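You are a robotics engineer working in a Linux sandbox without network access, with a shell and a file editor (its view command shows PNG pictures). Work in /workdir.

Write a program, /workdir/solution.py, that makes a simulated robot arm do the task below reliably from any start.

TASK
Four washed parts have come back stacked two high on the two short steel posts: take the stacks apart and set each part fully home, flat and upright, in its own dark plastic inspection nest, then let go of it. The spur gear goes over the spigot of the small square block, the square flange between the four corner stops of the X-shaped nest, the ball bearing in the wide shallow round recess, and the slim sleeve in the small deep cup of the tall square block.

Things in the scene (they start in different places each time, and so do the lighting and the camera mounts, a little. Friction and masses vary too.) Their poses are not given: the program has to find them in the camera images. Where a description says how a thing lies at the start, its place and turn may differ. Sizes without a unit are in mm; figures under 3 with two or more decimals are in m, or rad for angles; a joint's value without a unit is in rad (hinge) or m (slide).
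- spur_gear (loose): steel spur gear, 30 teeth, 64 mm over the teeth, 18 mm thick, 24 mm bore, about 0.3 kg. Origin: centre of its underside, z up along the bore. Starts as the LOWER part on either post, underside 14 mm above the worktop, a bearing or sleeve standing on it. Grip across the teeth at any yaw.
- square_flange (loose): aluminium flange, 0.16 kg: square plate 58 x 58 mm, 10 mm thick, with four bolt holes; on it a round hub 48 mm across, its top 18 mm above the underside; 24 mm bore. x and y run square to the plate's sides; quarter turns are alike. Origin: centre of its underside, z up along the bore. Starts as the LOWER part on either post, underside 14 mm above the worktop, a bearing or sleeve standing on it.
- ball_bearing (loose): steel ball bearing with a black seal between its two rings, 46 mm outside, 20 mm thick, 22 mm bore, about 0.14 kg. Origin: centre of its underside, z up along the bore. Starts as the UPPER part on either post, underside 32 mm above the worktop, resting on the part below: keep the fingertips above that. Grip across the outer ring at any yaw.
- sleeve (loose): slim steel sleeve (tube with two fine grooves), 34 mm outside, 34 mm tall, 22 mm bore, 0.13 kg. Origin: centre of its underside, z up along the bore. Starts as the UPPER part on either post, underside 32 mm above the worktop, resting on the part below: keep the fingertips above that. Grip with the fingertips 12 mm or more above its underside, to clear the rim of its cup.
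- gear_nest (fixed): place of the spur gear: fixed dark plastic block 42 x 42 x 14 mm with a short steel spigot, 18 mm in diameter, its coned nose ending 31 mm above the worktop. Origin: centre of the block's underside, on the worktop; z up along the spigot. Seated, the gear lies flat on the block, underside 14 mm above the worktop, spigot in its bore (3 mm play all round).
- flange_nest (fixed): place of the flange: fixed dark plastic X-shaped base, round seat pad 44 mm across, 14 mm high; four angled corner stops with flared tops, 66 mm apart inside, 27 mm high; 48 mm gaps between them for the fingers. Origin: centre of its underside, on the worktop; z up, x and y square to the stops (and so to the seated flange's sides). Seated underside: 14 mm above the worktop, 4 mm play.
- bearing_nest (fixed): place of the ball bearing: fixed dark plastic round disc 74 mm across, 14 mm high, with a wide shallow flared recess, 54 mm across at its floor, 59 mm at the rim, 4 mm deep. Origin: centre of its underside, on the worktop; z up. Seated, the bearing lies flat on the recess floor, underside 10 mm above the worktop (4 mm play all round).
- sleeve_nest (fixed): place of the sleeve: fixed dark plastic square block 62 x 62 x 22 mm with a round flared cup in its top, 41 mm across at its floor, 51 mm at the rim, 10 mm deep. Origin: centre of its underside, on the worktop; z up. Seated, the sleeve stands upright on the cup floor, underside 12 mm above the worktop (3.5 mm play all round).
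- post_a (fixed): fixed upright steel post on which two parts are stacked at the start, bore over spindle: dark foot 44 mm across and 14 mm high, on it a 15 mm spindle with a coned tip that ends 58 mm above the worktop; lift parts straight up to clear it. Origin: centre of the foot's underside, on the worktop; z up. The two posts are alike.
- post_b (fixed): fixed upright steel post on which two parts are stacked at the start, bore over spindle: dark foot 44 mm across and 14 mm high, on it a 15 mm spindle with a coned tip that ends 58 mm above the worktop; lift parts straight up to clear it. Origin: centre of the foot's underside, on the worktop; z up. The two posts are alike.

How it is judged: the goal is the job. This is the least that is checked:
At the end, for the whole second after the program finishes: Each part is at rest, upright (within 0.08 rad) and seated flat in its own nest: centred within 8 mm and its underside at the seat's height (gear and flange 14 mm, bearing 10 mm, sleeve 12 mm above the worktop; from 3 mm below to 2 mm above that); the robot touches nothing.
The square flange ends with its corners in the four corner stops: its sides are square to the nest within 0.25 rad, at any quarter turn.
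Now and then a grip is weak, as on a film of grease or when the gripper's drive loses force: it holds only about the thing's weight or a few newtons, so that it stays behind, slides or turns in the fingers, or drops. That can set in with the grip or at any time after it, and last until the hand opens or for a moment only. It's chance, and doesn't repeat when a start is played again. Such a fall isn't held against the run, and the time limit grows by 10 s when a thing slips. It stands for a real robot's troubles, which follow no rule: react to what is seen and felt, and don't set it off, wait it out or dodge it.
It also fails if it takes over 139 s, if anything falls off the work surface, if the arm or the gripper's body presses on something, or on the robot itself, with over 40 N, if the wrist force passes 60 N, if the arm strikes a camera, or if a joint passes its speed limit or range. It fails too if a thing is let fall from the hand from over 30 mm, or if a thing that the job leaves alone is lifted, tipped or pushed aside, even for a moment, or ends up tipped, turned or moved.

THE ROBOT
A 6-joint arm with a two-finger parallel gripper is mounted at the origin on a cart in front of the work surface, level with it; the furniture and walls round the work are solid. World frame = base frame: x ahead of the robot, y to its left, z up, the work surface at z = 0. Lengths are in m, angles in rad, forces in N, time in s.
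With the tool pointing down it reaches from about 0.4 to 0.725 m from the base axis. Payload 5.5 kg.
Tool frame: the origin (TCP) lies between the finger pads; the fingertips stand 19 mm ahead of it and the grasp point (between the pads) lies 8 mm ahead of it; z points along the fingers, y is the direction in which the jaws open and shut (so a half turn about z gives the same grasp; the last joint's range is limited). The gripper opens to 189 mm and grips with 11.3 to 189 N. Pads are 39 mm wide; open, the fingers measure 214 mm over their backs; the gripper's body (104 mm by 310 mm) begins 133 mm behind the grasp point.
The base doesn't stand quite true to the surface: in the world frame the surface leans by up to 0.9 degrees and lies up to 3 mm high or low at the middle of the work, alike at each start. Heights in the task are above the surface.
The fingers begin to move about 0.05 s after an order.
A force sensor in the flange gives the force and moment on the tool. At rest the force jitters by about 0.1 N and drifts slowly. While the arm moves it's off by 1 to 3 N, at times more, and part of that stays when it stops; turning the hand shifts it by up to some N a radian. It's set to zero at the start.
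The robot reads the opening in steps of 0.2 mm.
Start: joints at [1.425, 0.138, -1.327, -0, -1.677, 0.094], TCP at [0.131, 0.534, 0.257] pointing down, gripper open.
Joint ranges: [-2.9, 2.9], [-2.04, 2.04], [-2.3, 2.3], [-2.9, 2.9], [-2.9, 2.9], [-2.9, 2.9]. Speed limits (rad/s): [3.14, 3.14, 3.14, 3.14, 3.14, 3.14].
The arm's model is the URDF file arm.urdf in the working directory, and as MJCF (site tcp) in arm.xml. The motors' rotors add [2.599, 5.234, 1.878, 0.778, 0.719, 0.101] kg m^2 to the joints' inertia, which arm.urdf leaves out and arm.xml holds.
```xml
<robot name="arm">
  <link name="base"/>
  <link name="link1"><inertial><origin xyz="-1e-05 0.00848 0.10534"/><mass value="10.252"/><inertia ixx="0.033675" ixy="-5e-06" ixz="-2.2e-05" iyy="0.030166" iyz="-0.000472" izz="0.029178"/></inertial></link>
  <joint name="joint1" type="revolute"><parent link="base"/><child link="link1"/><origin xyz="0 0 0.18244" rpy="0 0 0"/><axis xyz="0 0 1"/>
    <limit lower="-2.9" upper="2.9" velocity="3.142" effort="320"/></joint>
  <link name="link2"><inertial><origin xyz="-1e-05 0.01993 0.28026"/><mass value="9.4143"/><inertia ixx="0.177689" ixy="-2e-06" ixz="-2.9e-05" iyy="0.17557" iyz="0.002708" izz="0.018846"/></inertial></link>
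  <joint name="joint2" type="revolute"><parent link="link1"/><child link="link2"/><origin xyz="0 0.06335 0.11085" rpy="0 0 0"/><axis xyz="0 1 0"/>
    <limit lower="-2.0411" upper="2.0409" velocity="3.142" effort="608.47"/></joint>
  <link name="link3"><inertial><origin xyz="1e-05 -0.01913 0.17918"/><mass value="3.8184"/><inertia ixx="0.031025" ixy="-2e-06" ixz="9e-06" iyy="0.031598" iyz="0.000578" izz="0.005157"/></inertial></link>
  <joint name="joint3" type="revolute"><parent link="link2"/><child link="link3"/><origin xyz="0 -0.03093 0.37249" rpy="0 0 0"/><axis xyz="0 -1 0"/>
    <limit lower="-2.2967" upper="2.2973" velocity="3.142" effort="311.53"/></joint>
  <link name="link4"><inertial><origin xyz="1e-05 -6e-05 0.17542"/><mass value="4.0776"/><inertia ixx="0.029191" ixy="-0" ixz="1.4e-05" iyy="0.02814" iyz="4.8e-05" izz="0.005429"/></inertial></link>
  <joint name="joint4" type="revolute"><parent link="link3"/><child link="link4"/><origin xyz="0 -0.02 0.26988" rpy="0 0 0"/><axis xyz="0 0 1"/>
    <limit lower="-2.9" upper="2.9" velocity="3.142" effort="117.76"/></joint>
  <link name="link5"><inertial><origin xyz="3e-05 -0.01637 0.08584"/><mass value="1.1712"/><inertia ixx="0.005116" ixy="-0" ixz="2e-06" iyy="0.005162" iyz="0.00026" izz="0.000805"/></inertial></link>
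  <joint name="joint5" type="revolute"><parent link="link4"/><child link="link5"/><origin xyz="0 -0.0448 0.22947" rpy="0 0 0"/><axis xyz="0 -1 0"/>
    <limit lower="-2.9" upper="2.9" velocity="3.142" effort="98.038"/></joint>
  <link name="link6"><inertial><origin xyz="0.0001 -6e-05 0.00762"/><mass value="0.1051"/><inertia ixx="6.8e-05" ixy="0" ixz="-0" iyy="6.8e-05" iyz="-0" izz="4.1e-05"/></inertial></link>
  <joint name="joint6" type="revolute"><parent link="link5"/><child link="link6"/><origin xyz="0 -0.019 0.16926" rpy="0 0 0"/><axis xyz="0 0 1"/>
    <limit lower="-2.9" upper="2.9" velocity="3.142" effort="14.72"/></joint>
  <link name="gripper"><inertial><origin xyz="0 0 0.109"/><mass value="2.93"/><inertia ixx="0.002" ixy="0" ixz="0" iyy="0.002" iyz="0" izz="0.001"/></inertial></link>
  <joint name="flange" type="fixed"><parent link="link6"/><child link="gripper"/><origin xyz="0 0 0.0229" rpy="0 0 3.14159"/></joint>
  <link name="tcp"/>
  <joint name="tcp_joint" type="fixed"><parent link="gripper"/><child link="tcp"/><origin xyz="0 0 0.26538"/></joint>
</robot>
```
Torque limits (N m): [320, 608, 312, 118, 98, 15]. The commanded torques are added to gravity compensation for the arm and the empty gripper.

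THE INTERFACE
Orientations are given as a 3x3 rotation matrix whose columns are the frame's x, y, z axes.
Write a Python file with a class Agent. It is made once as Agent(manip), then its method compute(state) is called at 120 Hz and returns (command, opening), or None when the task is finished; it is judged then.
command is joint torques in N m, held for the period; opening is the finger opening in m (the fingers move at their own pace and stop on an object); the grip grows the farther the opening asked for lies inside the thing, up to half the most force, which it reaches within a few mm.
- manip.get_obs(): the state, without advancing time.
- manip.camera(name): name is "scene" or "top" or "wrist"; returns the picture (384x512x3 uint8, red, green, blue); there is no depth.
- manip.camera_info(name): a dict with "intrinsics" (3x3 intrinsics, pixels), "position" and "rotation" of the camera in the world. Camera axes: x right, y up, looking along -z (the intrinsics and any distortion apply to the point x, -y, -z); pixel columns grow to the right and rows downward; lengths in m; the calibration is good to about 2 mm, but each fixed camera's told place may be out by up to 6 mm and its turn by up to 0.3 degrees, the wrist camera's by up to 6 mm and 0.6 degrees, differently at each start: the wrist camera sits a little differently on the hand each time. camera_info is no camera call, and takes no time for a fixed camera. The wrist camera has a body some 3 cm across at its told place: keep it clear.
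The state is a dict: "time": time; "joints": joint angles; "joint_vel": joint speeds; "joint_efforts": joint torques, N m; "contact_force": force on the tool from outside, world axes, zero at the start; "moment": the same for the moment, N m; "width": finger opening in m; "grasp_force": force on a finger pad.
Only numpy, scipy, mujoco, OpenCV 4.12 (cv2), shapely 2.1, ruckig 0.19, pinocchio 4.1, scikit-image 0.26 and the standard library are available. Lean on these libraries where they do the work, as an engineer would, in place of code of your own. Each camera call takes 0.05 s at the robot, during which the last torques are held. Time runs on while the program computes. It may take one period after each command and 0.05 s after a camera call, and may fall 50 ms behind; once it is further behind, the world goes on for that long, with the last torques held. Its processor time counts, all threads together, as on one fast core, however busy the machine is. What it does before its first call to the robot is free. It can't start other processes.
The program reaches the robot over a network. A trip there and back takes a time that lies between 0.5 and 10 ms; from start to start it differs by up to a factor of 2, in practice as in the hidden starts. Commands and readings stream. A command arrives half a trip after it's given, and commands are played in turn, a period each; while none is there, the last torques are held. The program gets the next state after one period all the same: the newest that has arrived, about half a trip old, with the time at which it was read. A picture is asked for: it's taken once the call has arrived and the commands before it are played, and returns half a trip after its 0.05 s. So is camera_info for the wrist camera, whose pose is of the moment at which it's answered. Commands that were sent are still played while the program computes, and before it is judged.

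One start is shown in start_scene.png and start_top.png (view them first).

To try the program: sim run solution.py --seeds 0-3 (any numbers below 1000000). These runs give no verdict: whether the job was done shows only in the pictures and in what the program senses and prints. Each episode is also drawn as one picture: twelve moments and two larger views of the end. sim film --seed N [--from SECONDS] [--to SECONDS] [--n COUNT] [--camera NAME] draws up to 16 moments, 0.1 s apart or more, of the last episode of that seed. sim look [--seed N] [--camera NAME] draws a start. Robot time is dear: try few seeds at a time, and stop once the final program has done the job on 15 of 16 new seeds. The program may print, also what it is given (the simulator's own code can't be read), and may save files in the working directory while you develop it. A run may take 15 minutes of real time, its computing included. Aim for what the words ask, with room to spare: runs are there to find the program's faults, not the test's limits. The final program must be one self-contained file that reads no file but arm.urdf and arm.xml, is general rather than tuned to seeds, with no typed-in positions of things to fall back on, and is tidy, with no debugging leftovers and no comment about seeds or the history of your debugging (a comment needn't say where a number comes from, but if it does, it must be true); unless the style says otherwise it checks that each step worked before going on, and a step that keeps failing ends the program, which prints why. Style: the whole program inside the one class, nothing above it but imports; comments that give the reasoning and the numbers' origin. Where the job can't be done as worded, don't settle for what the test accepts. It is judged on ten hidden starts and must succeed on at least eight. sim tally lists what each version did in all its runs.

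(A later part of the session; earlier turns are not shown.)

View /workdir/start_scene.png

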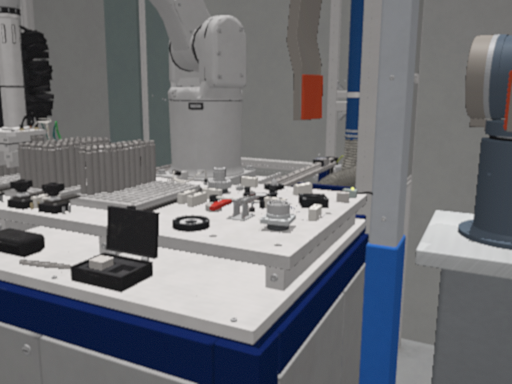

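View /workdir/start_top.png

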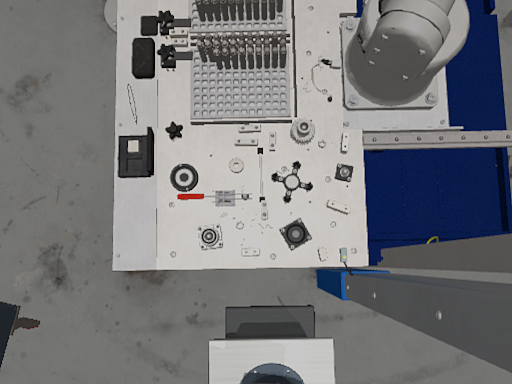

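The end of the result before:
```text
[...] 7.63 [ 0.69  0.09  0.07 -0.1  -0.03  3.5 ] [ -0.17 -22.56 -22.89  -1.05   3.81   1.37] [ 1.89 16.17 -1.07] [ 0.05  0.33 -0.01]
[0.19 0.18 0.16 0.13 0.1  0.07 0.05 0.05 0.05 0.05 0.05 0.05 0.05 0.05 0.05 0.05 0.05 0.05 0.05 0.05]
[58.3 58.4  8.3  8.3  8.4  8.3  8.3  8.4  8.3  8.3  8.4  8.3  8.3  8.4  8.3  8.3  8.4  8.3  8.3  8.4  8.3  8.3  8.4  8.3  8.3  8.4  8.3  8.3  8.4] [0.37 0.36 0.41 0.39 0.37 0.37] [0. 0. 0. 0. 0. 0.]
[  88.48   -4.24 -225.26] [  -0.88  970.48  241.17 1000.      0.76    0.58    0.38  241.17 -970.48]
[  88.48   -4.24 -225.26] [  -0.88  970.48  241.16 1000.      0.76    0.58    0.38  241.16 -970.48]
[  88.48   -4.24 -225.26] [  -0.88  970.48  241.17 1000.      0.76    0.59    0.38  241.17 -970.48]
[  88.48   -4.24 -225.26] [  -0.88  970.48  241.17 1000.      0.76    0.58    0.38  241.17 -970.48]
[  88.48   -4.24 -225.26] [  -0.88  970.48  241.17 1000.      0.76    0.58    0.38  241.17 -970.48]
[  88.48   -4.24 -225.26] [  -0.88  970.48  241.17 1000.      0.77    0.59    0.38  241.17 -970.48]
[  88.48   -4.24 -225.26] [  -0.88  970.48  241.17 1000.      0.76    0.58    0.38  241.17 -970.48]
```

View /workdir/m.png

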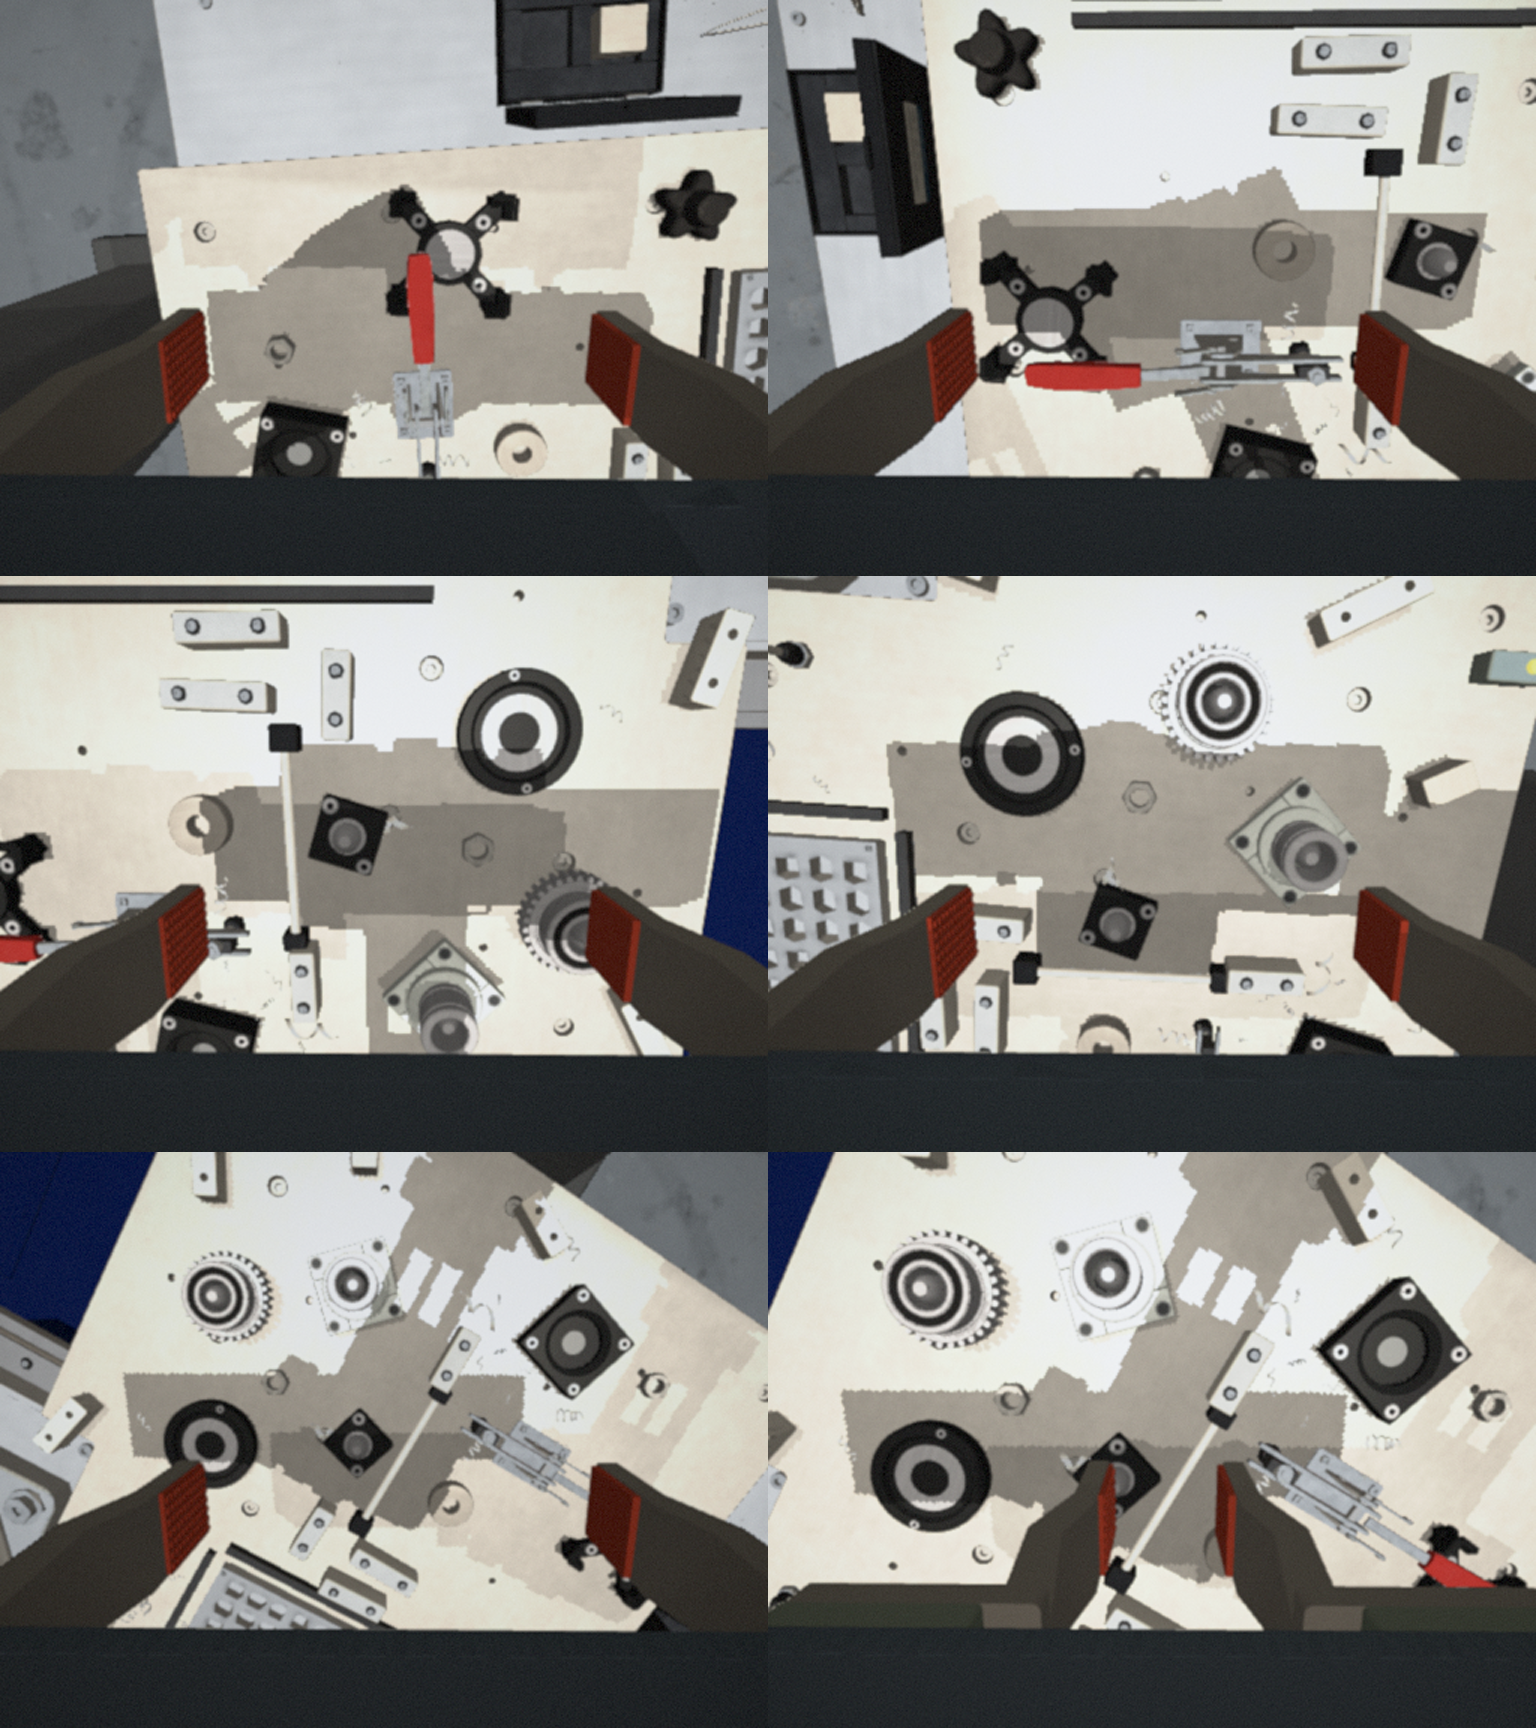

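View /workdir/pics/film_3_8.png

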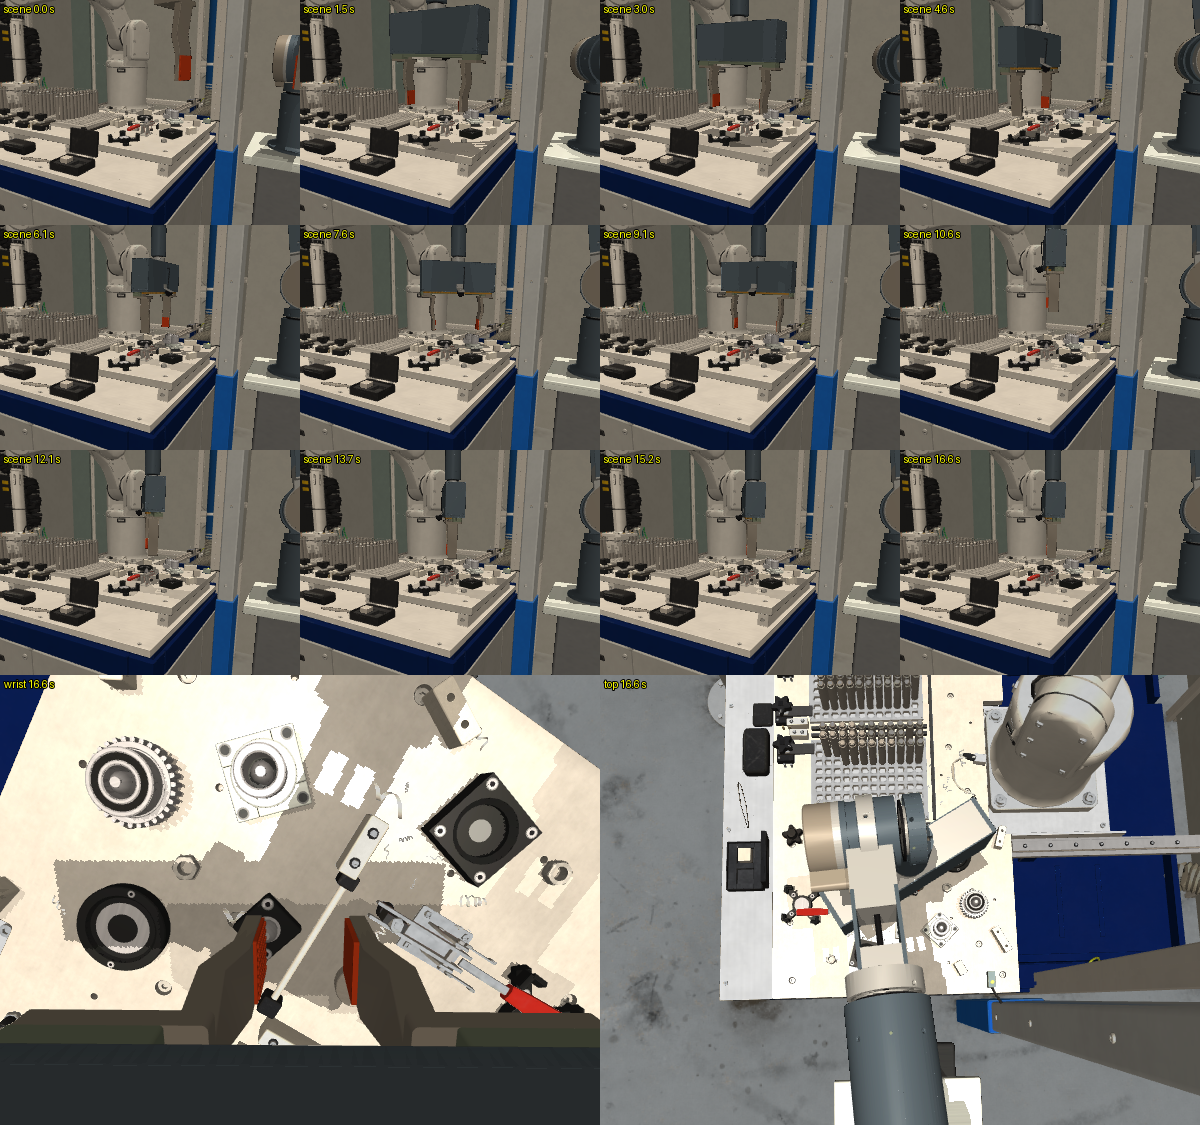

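```bash
cd /workdir; cat > t4.py <<'E'
import numpy as np,cv2,pickle,glob,mujoco
np.set_printoptions(precision=3,suppress=True,linewidth=200)
o=pickle.load(open(glob.glob('d/sv*')[0],'rb'))
L=np.array(o['log'])
m=mujoco.MjModel.from_xml_path('arm.xml');d=mujoco.MjData(m)
from scipy.signal import savgol_filter as sg
acc=sg(L[:,19:25],15,2,deriv=1,delta=1/120,axis=0);T=[];G=[]
for r,a in zip(L,acc):
    d.qpos[:]=r[32:38];d.qvel[:]=0;d.qacc[:]=0;mujoco.mj_inverse(m,d);g=d.qfrc_inverse.copy()
    d.qvel[:]=r[19:25];d.qacc[:]=a;mujoco.mj_inverse(m,d);T.append(r[13:19]-d.qfrc_inverse+g);G.append(g)
T=np.array(T);G=np.array(G)
for j in range(6):
    v=L[:,19+j];k=abs(v)>.01
    if k.sum()<5: print(j,'none');continue
    for A in (np.c_[np.sign(v),v,np.ones(len(v))],np.c_[np.sign(v),v,np.ones(len(v)),np.sign(v)*abs(G[:,j])]):
        c=np.linalg.lstsq(A[k],T[k,j],rcond=None)[0];print(j,c,(A[k]@c-T[k,j]).std(),abs(G[k,j]).min(),abs(G[k,j]).max())
cr=[(0,448,252),(2,520,156),(2,348,258),(3,448,127),(3,535,268),(3,255,176),(5,627,197),(5,340,122),(5,175,135),(1,665,258),(1,282,320),(2,445,420)]
c=[]
for v,x,y in cr:
    p=cv2.getRectSubPix(o['w'][v][0][...,::-1].copy(),(100,100),(round(x/1.5)+.5,round(y/1.5)+.5))
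    c.append(cv2.resize((255*(p/255)**.6).astype(np.uint8),None,fx=4,fy=4,interpolation=cv2.INTER_CUBIC))
cv2.imwrite('m.png',np.vstack([np.hstack(c[k:k+4]) for k in (0,4,8)]))
E
python3 t4.py
```

View /workdir/m.png

```text
0 [11.047  6.237 -0.084] 0.21794435178664917 0.0 0.0
0 [11.047  6.237 -0.084  0.   ] 0.21794435178664917 0.0 0.0
1 [24.057 10.209  0.009] 0.3880721370926174 52.63325808352357 58.811673901380956
1 [18.669  8.884  0.003  0.099] 0.358646324034761 52.63325808352357 58.811673901380956
2 [23.625  8.196 -0.016] 0.41310076687083536 44.317010653197045 45.166807243488556
2 [15.833  7.797 -0.016  0.175] 0.41100749079109566 44.317010653197045 45.166807243488556
3 none
4 [ 3.749  1.854 -0.004] 0.061531736479049984 7.526971177895803e-06 0.04680930435227815
4 [ 3.748  1.852 -0.004  0.131] 0.061505943790525146 7.526971177895803e-06 0.04680930435227815
5 [0.661 0.45  0.004] 0.0374117811814866 7.021536694087893e-11 4.904687356550169e-07
5 [    0.655     0.444     0.006 96561.466] 0.035720278772782346 7.021536694087893e-11 4.904687356550169e-07
```

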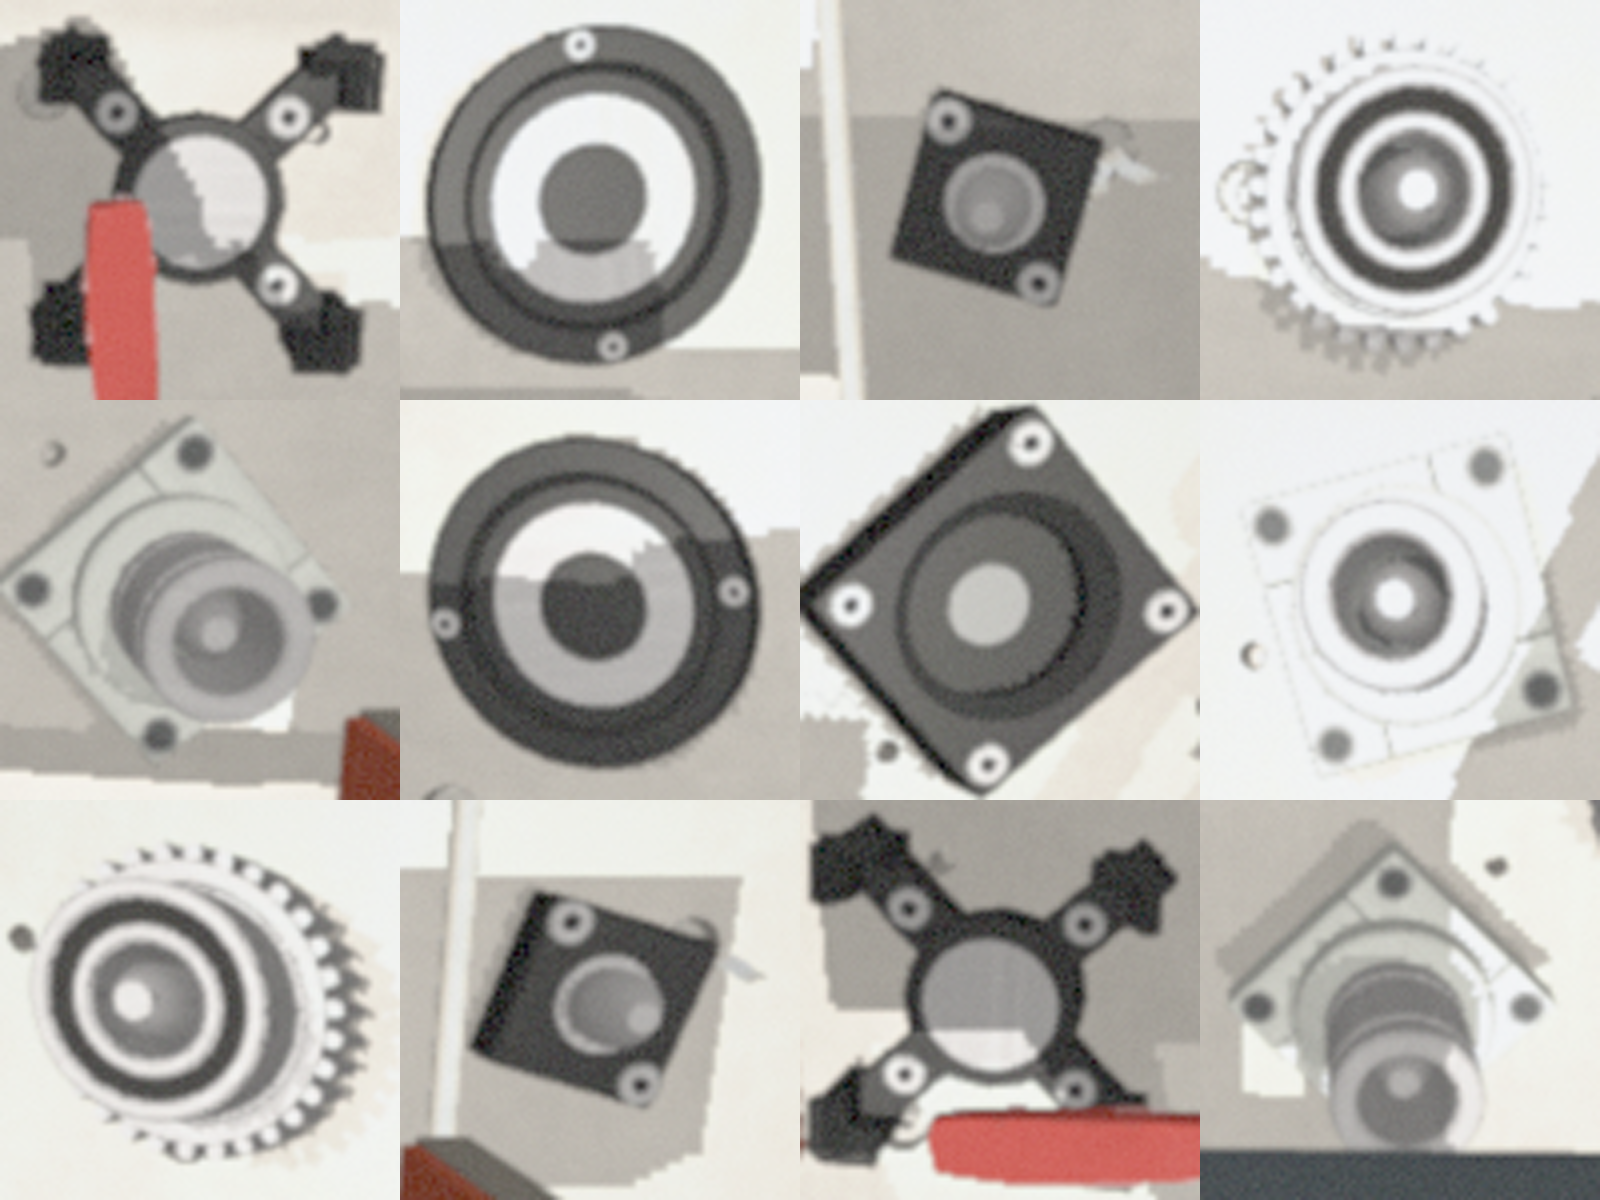

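```bash
cd /workdir; cat > t5.py <<'E'
import numpy as np,cv2,pickle,glob
o=pickle.load(open(glob.glob('d/sv*')[0],'rb'))
def proj(i,P):
    c=(P-i['position'])@i['rotation']*[1,-1,-1];u=c@i['intrinsics'].T;return u[...,:2]/u[...,2:]
def ray(i,u): return i['rotation']@(np.linalg.solve(i['intrinsics'],[*u,1])*[1,-1,-1])
cr=[(0,448,252,200,200,14),(2,520,156,193,198,10),(2,348,258,194,203,14),(3,448,127,213,189,52),(5,627,197,205,204,22),(5,340,122,208,206,24)]
c=[]
for v,x,y,a,b,z in cr:
    im,i=o['w'][v][:2];r=ray(i,(round(x/1.5)+.5+(a-200)/4,round(y/1.5)+.5+(b-200)/4));P=i['position']+r*(z/1e3-i['position'][2])/r[2];print(P)
    X,Y=np.meshgrid(np.arange(-300,300)*.0002,-np.arange(-300,300)*.0002)
    u=proj(i,P+np.stack([X,Y,0*X],-1)).astype(np.float32)
    p=cv2.remap(im[...,::-1].copy(),u[...,0],u[...,1],cv2.INTER_CUBIC);p=(255*(p/255)**.6).astype(np.uint8)
    for k in range(1,6):cv2.circle(p,(300,300),50*k,(0,200,0))
    c.append(p)
cv2.imwrite('m.png',np.vstack([np.hstack(c[k:k+3]) for k in (0,3)]))
E
python3 t5.py
```

View /workdir/m.png

```text
[0.53683145 0.22556817 0.014     ]
[ 0.64096008 -0.12396577  0.01      ]
[ 0.57721682 -0.0180524   0.014     ]
[ 0.52778372 -0.15871612  0.052     ]
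[0.42190239 0.08503102 0.022     ]
[ 0.47301094 -0.08229583  0.024     ]
```

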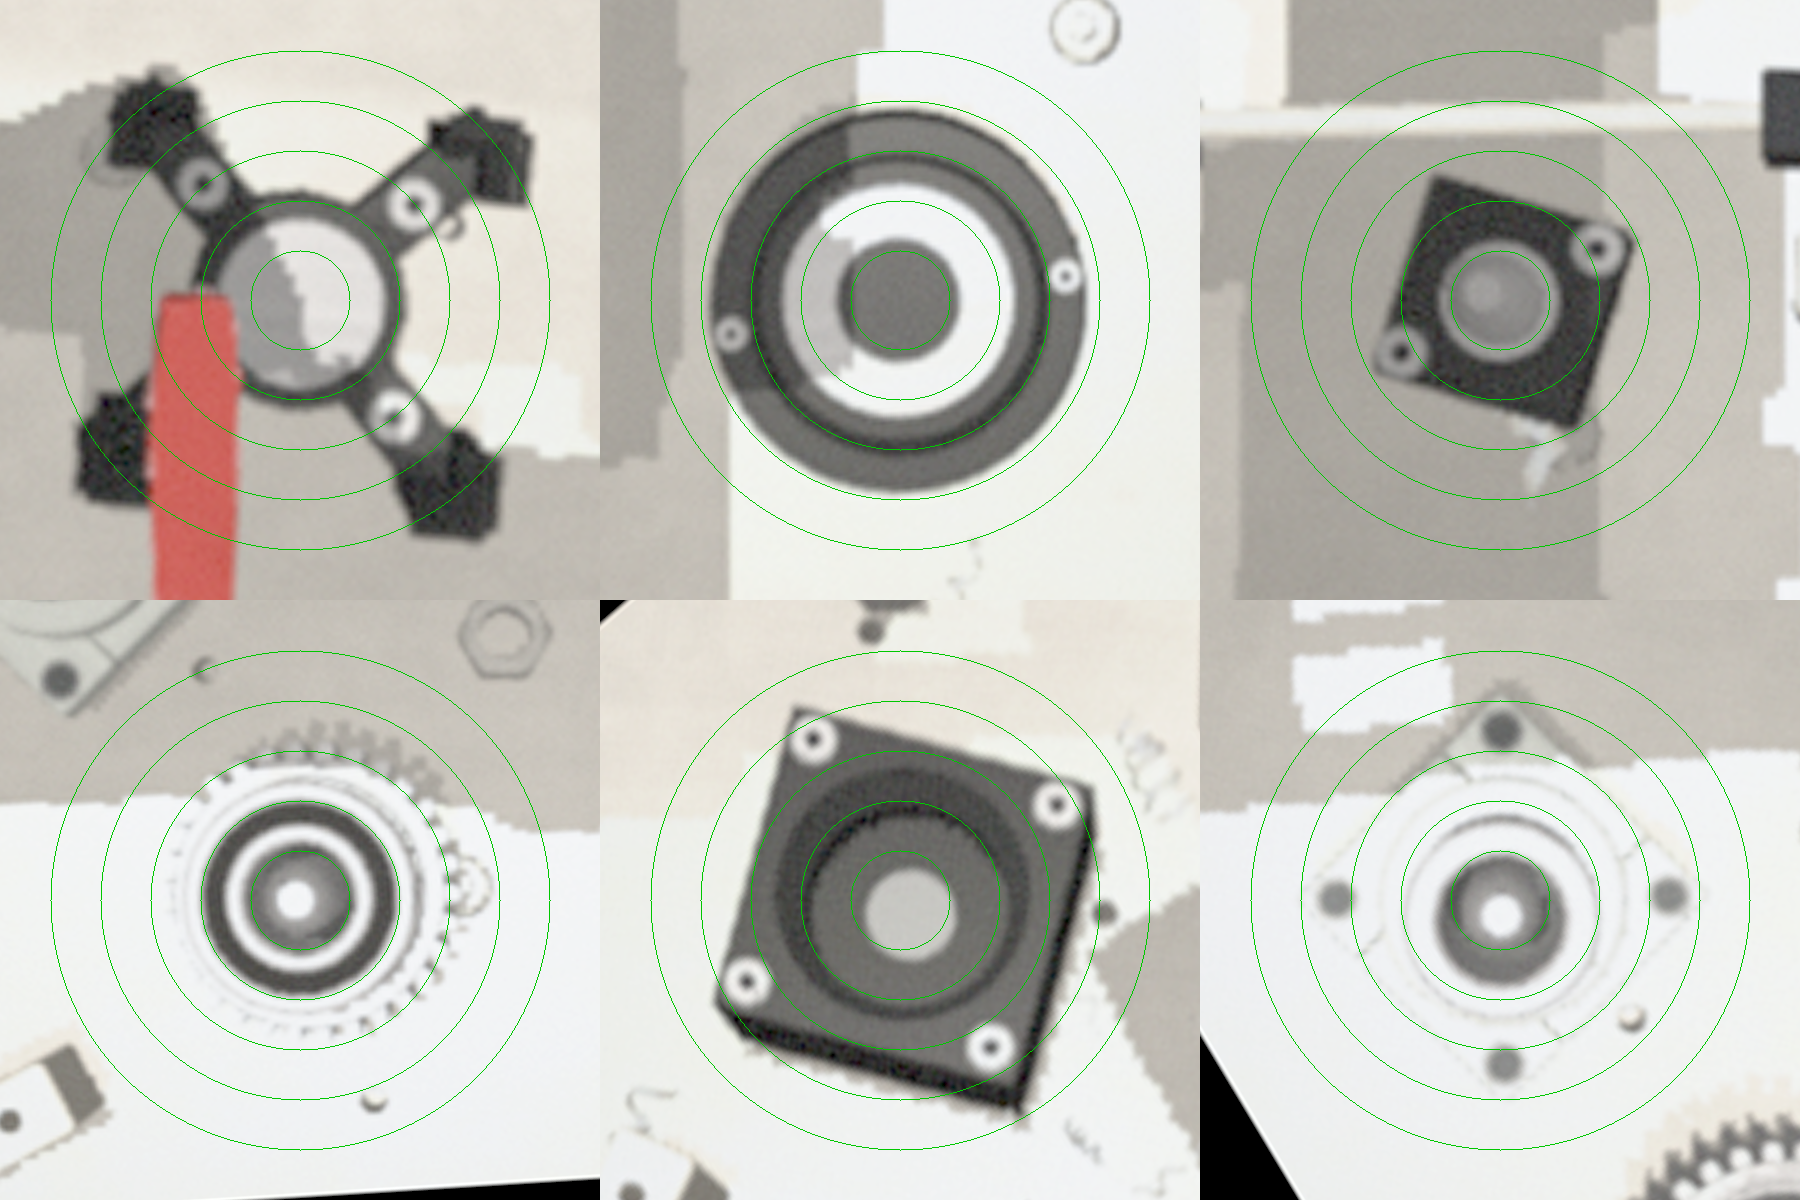

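```bash
cd /workdir; cat > vis.py <<'E'
from types import SimpleNamespace
import cv2, numpy as np
from scipy.optimize import least_squares
from scipy.spatial.transform import Rotation
class V:
    def __init__(self):
        self.shapes=self.make_shapes(); self.mount_fix=np.zeros(8); self.plane=np.zeros(3)
    @staticmethod
    def make_shapes():
        def ring(r, z, sign, exact=True, at=(0, 0)):
            a = np.linspace(0, 2 * np.pi, int(np.clip(2.6 * r, 12, 48)), endpoint=False)
            return [(at[0] + r * c, at[1] + r * s, z, c, s, sign, exact) for c, s in zip(np.cos(a), np.sin(a))]
        def lines(offset, along, z, sign, turn=0.0):
            a = turn + np.arange(4) * np.pi / 2
            return [(offset * c - t * s, offset * s + t * c, z, c, s, sign, False)
                    for c, s in zip(np.cos(a), np.sin(a)) for t in np.r_[along, -along]]
        def bolts(r, pitch, z, sign, corners=((1, 1), (-1, -1), (1, -1), (-1, 1))):
            return [e for c in corners for e in ring(r, z, sign, at=pitch * np.array(c))]
        rows = {
            "gear_nest": ring(12, 14, -1) + bolts(4.7, 15.5, 14, -1, ((1, 1), (-1, -1))) + lines(21, np.arange(1.5, 14, 2.5), 12, 1),
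            "flange_nest": ring(17, 14, -1) + bolts(4.7, 21, 7, -1) + lines(6, np.arange(24, 37, 2.5), 5, 1, np.pi / 4)+ring(22,12,1,False),
            "bearing_nest": ring(12, 10, 1) + ring(23, 10, -1) + ring(37, 12, 1, False),
            "sleeve_nest": ring(9, 12, -1) + bolts(4.7, 24.5, 22, -1) + lines(31, np.arange(1.5, 20, 3), 22, 1),
            "bearing": ring(11, 20, 1) + ring(14.6, 20, -1) + ring(19.4, 20, 1),
            "sleeve": ring(11, 34, 1) + ring(17, 34, 0),
            "flange": ring(12, 18, 1) + bolts(3.4, 23, 10, 1) + lines(29, np.arange(3, 27, 6), 10, 0),
            "gear": ring(12, 18, 1) + ring(30, 18, 0,False),
        }
        shapes = {}
        for name, r in rows.items():
            r = np.array(r, float)
            shapes[name] = SimpleNamespace(point=r[:, :3] / 1000, normal=np.c_[r[:, 3:5], 0 * r[:, 0]], sign=r[:, 5], exact=r[:, 6] > 0)
        return shapes
    @staticmethod
    def rotation(pose):
        return cv2.Rodrigues(np.array([pose[4], pose[5], 0.0]))[0] @ cv2.Rodrigues(np.array([0.0, 0.0, pose[3]]))[0]
    def eye(self, view):
        if view.tool is None: return view.position, view.rotation
        return view.position + view.rotation @ self.mount_fix[:3], view.rotation @ cv2.Rodrigues(self.mount_fix[3:6])[0]
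    def project(self, view, points):
        p,R=self.eye(view)
        c = (points - p) @ R * (1, -1, -1)
        x=c[..., :2] / c[..., 2:]
        if view.tool is not None: x=x*(1+self.mount_fix[7]+self.mount_fix[6]*(x*x).sum(-1,keepdims=True))
        return x * view.K[0, 0] + view.K[:2, 2]
    @staticmethod
    def sample(image, uv):
        return cv2.remap(image, uv.astype(np.float32), None, cv2.INTER_LINEAR, borderValue=np.nan)
    def match(self, view, name, pose, reach, step, yaws):
        shape=self.shapes[name]; R=self.rotation(np.r_[pose[:3],0,pose[4:]])
        k=int(0.046/step)+1; n=int(reach/step)+k
        u,v=np.meshgrid(np.arange(-n,n+1)*step,np.arange(-n,n+1)*step)
        score=np.zeros((len(yaws),2*n+1,2*n+1),np.float32)
        for z in np.unique(shape.point[:,2]):
            flat=np.log(self.sample(view.grey,self.project(view,pose[:3]+np.dstack([u,v,0*u+z])@R.T))+12)
            gx,gy=(np.nan_to_num(cv2.Sobel(flat,-1,*d)/4) for d in ((1,0),(0,1)))
            size=np.sqrt(gx*gx+gy*gy+.1**2); gx/=size; gy/=size
            for i,yaw in enumerate(yaws):
                T=self.rotation([0,0,0,yaw,0,0]); on=shape.point[:,2]==z
                col,row=np.rint((shape.point[on]@T.T)[:,:2]/step).astype(int).T+k
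                nx,ny,_=(shape.normal[on]@T.T).T; s=shape.sign[on]; a=s==0
                for field,w in ((gx,nx*s),(gy,ny*s),(gx*gx-gy*gy,a*(nx*nx-ny*ny)),(gx*gy,4*a*nx*ny)):
                    if w.any():
                        ker=np.zeros((2*k+1,2*k+1),np.float32);np.add.at(ker,(row,col),w/len(shape.sign))
                        score[i]+=cv2.filter2D(field,-1,ker)
        score=score[:,k:-k,k:-k];u=u[k:-k,k:-k];v=v[k:-k,k:-k];out=[]
        best=score.max(0)
        for _ in range(6):
            r,c=np.unravel_index(best.argmax(),best.shape)
            out.append((best[r,c],np.r_[pose[:3]+R@(u[r,c],v[r,c],0),yaws[score[:,r,c].argmax()],pose[4:]]))
            best[np.hypot(u-u[r,c],v-v[r,c])<.03]=-1
        return out
    def edges(self, view, name, pose, reach):
        shape=self.shapes[name];R=self.rotation(pose);P=shape.point[shape.exact];sign=shape.sign[shape.exact,None]
        W=pose[:3]+P@R.T; uv=self.project(view,W)
        n=self.project(view,W+1e-4*shape.normal[shape.exact]@R.T)-uv;n/=np.linalg.norm(n,axis=1,keepdims=True)
        t=np.arange(-reach-1,reach+1.01,.5)
        prof=self.sample(view.grey,uv[:,None]+t[:,None]*n[:,None])
        g=prof[:,2:]-prof[:,:-2];g=np.where(sign==0,abs(g),g*sign);seen=np.isfinite(g).all(1);g=np.nan_to_num(g)
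        j=g[:,1:-1].argmax(1)+1;i=np.arange(len(j));a,b,c=g[i,j-1],g[i,j],g[i,j+1]
        ok=seen&(b>3)&(b>=a)&(b>=c)
        off=t[j+1]+.25*(c-a)/np.maximum(2*b-a-c,1e-6)
        return SimpleNamespace(view=view,name=name,point=P[ok],uv=(uv+off[:,None]*n)[ok],normal=n[ok],sign=sign[ok,0],seen=seen.mean(),support=(ok&(abs(off)<1)).sum()/max(seen.sum(),1),ok=ok)
    def misfit(self,e,pose):
        return ((self.project(e.view,pose[:3]+e.point@self.rotation(pose).T)-e.uv)*e.normal).sum(1)
def mkview(im,i,tool=None):
    g=cv2.GaussianBlur(cv2.cvtColor(im,cv2.COLOR_RGB2GRAY).astype(np.float32),(0,0),.6 if tool is not None else .3)
    if tool is not None:g[300:]=np.nan
    return SimpleNamespace(grey=g,K=i['intrinsics'],position=i['position'],rotation=i['rotation'],tool=tool,im=im)
E
cat > t6.py <<'E'
from vis import *
import pickle,glob,time
np.set_printoptions(precision=3,suppress=True,linewidth=200)
o=pickle.load(open(glob.glob('d/sv*')[0],'rb'));A=V()
top=mkview(*o['top']);W=[mkview(w[0],w[1],w[2]) for w in o['w'][:6]]
H=dict(gear_nest=0,flange_nest=0,bearing_nest=0,sleeve_nest=0,bearing=.032,sleeve=.032,flange=.014)
xy=dict(gear_nest=(.577,-.018,2),flange_nest=(.537,.225,0),bearing_nest=(.641,-.124,2),sleeve_nest=(.422,.085,5),bearing=(.528,-.159,3),sleeve=(.473,-.082,5),flange=(.473,-.082,5))
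P={}
for n in H:
    t=time.process_time();s,P[n]=A.match(W[xy[n][2]],n,np.r_[xy[n][:2],H[n],0,0,0],.02,.001,np.arange(0,np.pi,np.pi/36))[0];print(n,s,P[n],time.process_time()-t)
N=list(H)
for sk in (1e-6,.1):
  x=np.r_[np.zeros(12),np.concatenate([P[n][[0,1,3]] for n in N])];x0=x.copy()
  def poses(x):
    A.mount_fix=x[:8];return {n:np.array([a,b,H[n]+x[8]+x[9]*(a-.55)+x[10]*b,c,x[10],-x[9]]) for n,(a,b,c) in zip(N,x[12:].reshape(-1,3))}
  for it in range(3):
    Q=poses(x);E=[]
    for v in W:
        for n in N:
            p=Q[n]
            if it==0:
                s,p=A.match(v,n,p,.015,.001,[p[3]])[0]
                if s<.4:continue
            e=A.edges(v,n,p,2)
            if e.seen>.8 and e.support>.5:E.append(e)
    def f(x):
        Q=poses(x);return np.concatenate([A.misfit(e,Q[e.name])+x[11]*e.sign for e in E]+[(x-x0)[:11]/np.r_[[.006]*3,[.01]*3,sk,sk,.003,.015,.015]*.3,(x-x0)[12:]])
    r=least_squares(f,x,loss='soft_l1',f_scale=.3,x_scale='jac',max_nfev=15);x=r.x;print(len(E),np.median(abs(r.fun)),x[:12]*1e3)
  print(x[12:].reshape(-1,3)[:,:2].ravel()*1e3)
Q=poses(x)
for n in N:
    sh=A.shapes[n];pt=sh.point[sh.exact];nr=sh.normal[sh.exact]
    st=np.r_[np.where((nr[:,0]==1))[0],len(pt)]
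    for a,b in zip(st,st[1:]):
        def f(d):
            out=[]
            for e in E:
                if e.name==n:
                    idx=np.where(e.ok)[0];k=(idx>=a)&(idx<b)
                    e2=SimpleNamespace(view=e.view,point=e.point[k]+d[:3]+d[3]*nr[idx[k]],uv=e.uv[k],normal=e.normal[k]);out.append(A.misfit(e2,Q[n]))
            return np.concatenate(out+[d])
        r=least_squares(f,np.zeros(4),loss='soft_l1',f_scale=.2);print(n,pt[a:b].mean(0)*1e3,(pt[a]-pt[a:b].mean(0))[:1]*1e3,r.x*1e3,np.median(abs(r.fun)).round(2),len(r.fun))
E
python3 t6.py
```

```text
gear_nest 0.91622806 [ 0.577 -0.018  0.     2.793  0.     0.   ] 0.22533866299999983
flange_nest 0.6398852 [0.537 0.225 0.    1.484 0.    0.   ] 0.4389488910000001
bearing_nest 0.96814513 [ 0.64  -0.124  0.     2.094  0.     0.   ] 0.2199031950000001
sleeve_nest 0.54251754 [0.422 0.086 0.    1.309 0.    0.   ] 0.22228696400000003
bearing 0.99280566 [ 0.528 -0.158  0.032  1.92   0.     0.   ] 0.11219445700000019
sleeve 0.6898036 [ 0.474 -0.08   0.032  2.618  0.     0.   ] 0.21317363800000022
flange 0.6682789 [ 0.473 -0.083  0.014  2.356  0.     0.   ] 0.31840401699999976
18 0.22742069211628899 [  1.765   1.846  -1.982   0.335   3.472   5.949   0.      0.      0.559   3.808  -7.475 112.359]
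22 0.24083434129827846 [ 1.436  1.45  -2.389  1.416  2.524  6.245  0.     0.     0.652  0.058 -6.807 99.655]
23 0.24185477757253976 [  1.505   1.249  -2.461   1.979   2.704   6.132   0.      0.      0.721  -1.76   -6.758 118.303]
[ 578.703  -19.143  537.437  226.333  642.292 -123.103  420.983   83.874  527.813 -159.435  472.616  -81.12   472.446  -82.047]
18 0.22773684656095014 [  2.218   1.767   0.367   1.133   4.795   6.102   8.632   6.612  -0.027   1.451  -7.596 110.542]
22 0.23380021516455896 [  1.817   1.441  -0.427   1.955   3.645   6.672  12.554   4.176   0.163  -1.534  -7.24  100.005]
23 0.2443974034866821 [  1.833   1.137  -0.217   2.86    3.695   6.682  11.259   5.765   0.14   -4.147  -7.855 112.424]
[ 578.723  -19.143  537.403  226.472  642.455 -123.196  420.919   83.615  527.785 -159.684  472.347  -81.269  472.33   -82.243]
gear_nest [ 0. -0. 14.] [12.] [ 0.003  0.007  0.235 -0.153] 0.1 159
gear_nest [15.5 15.5 14. ] [4.7] [-0.218 -0.242 -0.195  0.2  ] 0.17 58
gear_nest [-15.5 -15.5  14. ] [4.7] [ 0.179  0.219 -0.185  0.107] 0.18 50
flange_nest [-0. -0. 14.] [17.] [-0.046  0.065 -1.775 -0.26 ] 0.09 89
flange_nest [21. 21.  7.] [4.7] [0.513 0.652 1.302 0.24 ] 0.14 28
flange_nest [-21. -21.   7.] [4.7] [-0.565 -0.592  2.18   0.209] 0.13 28
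flange_nest [ 21. -21.   7.] [4.7] [ 0.508 -0.454  0.712  0.309] 0.1 28
flange_nest [-21.  21.   7.] [4.7] [-0.443  1.058  0.359  0.29 ] 0.04 16
bearing_nest [ 0. -0. 10.] [12.] [0.102 0.079 0.806 0.186] 0.1 120
bearing_nest [-0. -0. 10.] [23.] [ 0.067  0.069  0.286 -0.219] 0.11 177
sleeve_nest [-0. -0. 12.] [9.] [-0.389 -0.336  1.356  0.023] 0.05 50
sleeve_nest [24.5 24.5 22. ] [4.7] [-0.05   0.006  0.488 -0.375] 0.11 28
sleeve_nest [-24.5 -24.5  22. ] [4.7] [-1.027 -0.653  2.903 -0.16 ] 0.09 28
sleeve_nest [ 24.5 -24.5  22. ] [4.7] [-0.407 -0.611  2.092 -0.29 ] 0.11 28
sleeve_nest [-24.5  24.5  22. ] [4.7] [-0.637 -0.135  1.346 -0.329] 0.1 28
bearing [-0.  0. 20.] [11.] [-0.008  0.03  -0.196  0.243] 0.15 104
bearing [-0. -0. 20.] [14.6] [ 0.015 -0.033 -0.006 -0.045] 0.15 137
bearing [-0. -0. 20.] [19.4] [ 0.027  0.005  0.072 -0.126] 0.18 178
sleeve [-0.  0. 34.] [11.] [-0.193  0.31  -0.972  0.239] 0.07 88
sleeve [-0. -0. 34.] [17.] [ 0.566 -0.488 -1.239 -0.046] 0.55 134
flange [ 0. -0. 18.] [12.] [-1.514  1.606  0.02   0.075] 0.13 53
flange [23. 23. 10.] [3.4] [0.416 0.049 0.024 0.086] 0.09 40
flange [-23. -23.  10.] [3.4] [-0.039 -0.293  0.341  0.169] 0.13 40
flange [ 23. -23.  10.] [3.4] [ 0.379 -0.38  -0.189  0.367] 0.12 40
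flange [-23.  23.  10.] [3.4] [-0.053 -0.053  0.897  0.22 ] 0.14 40
```

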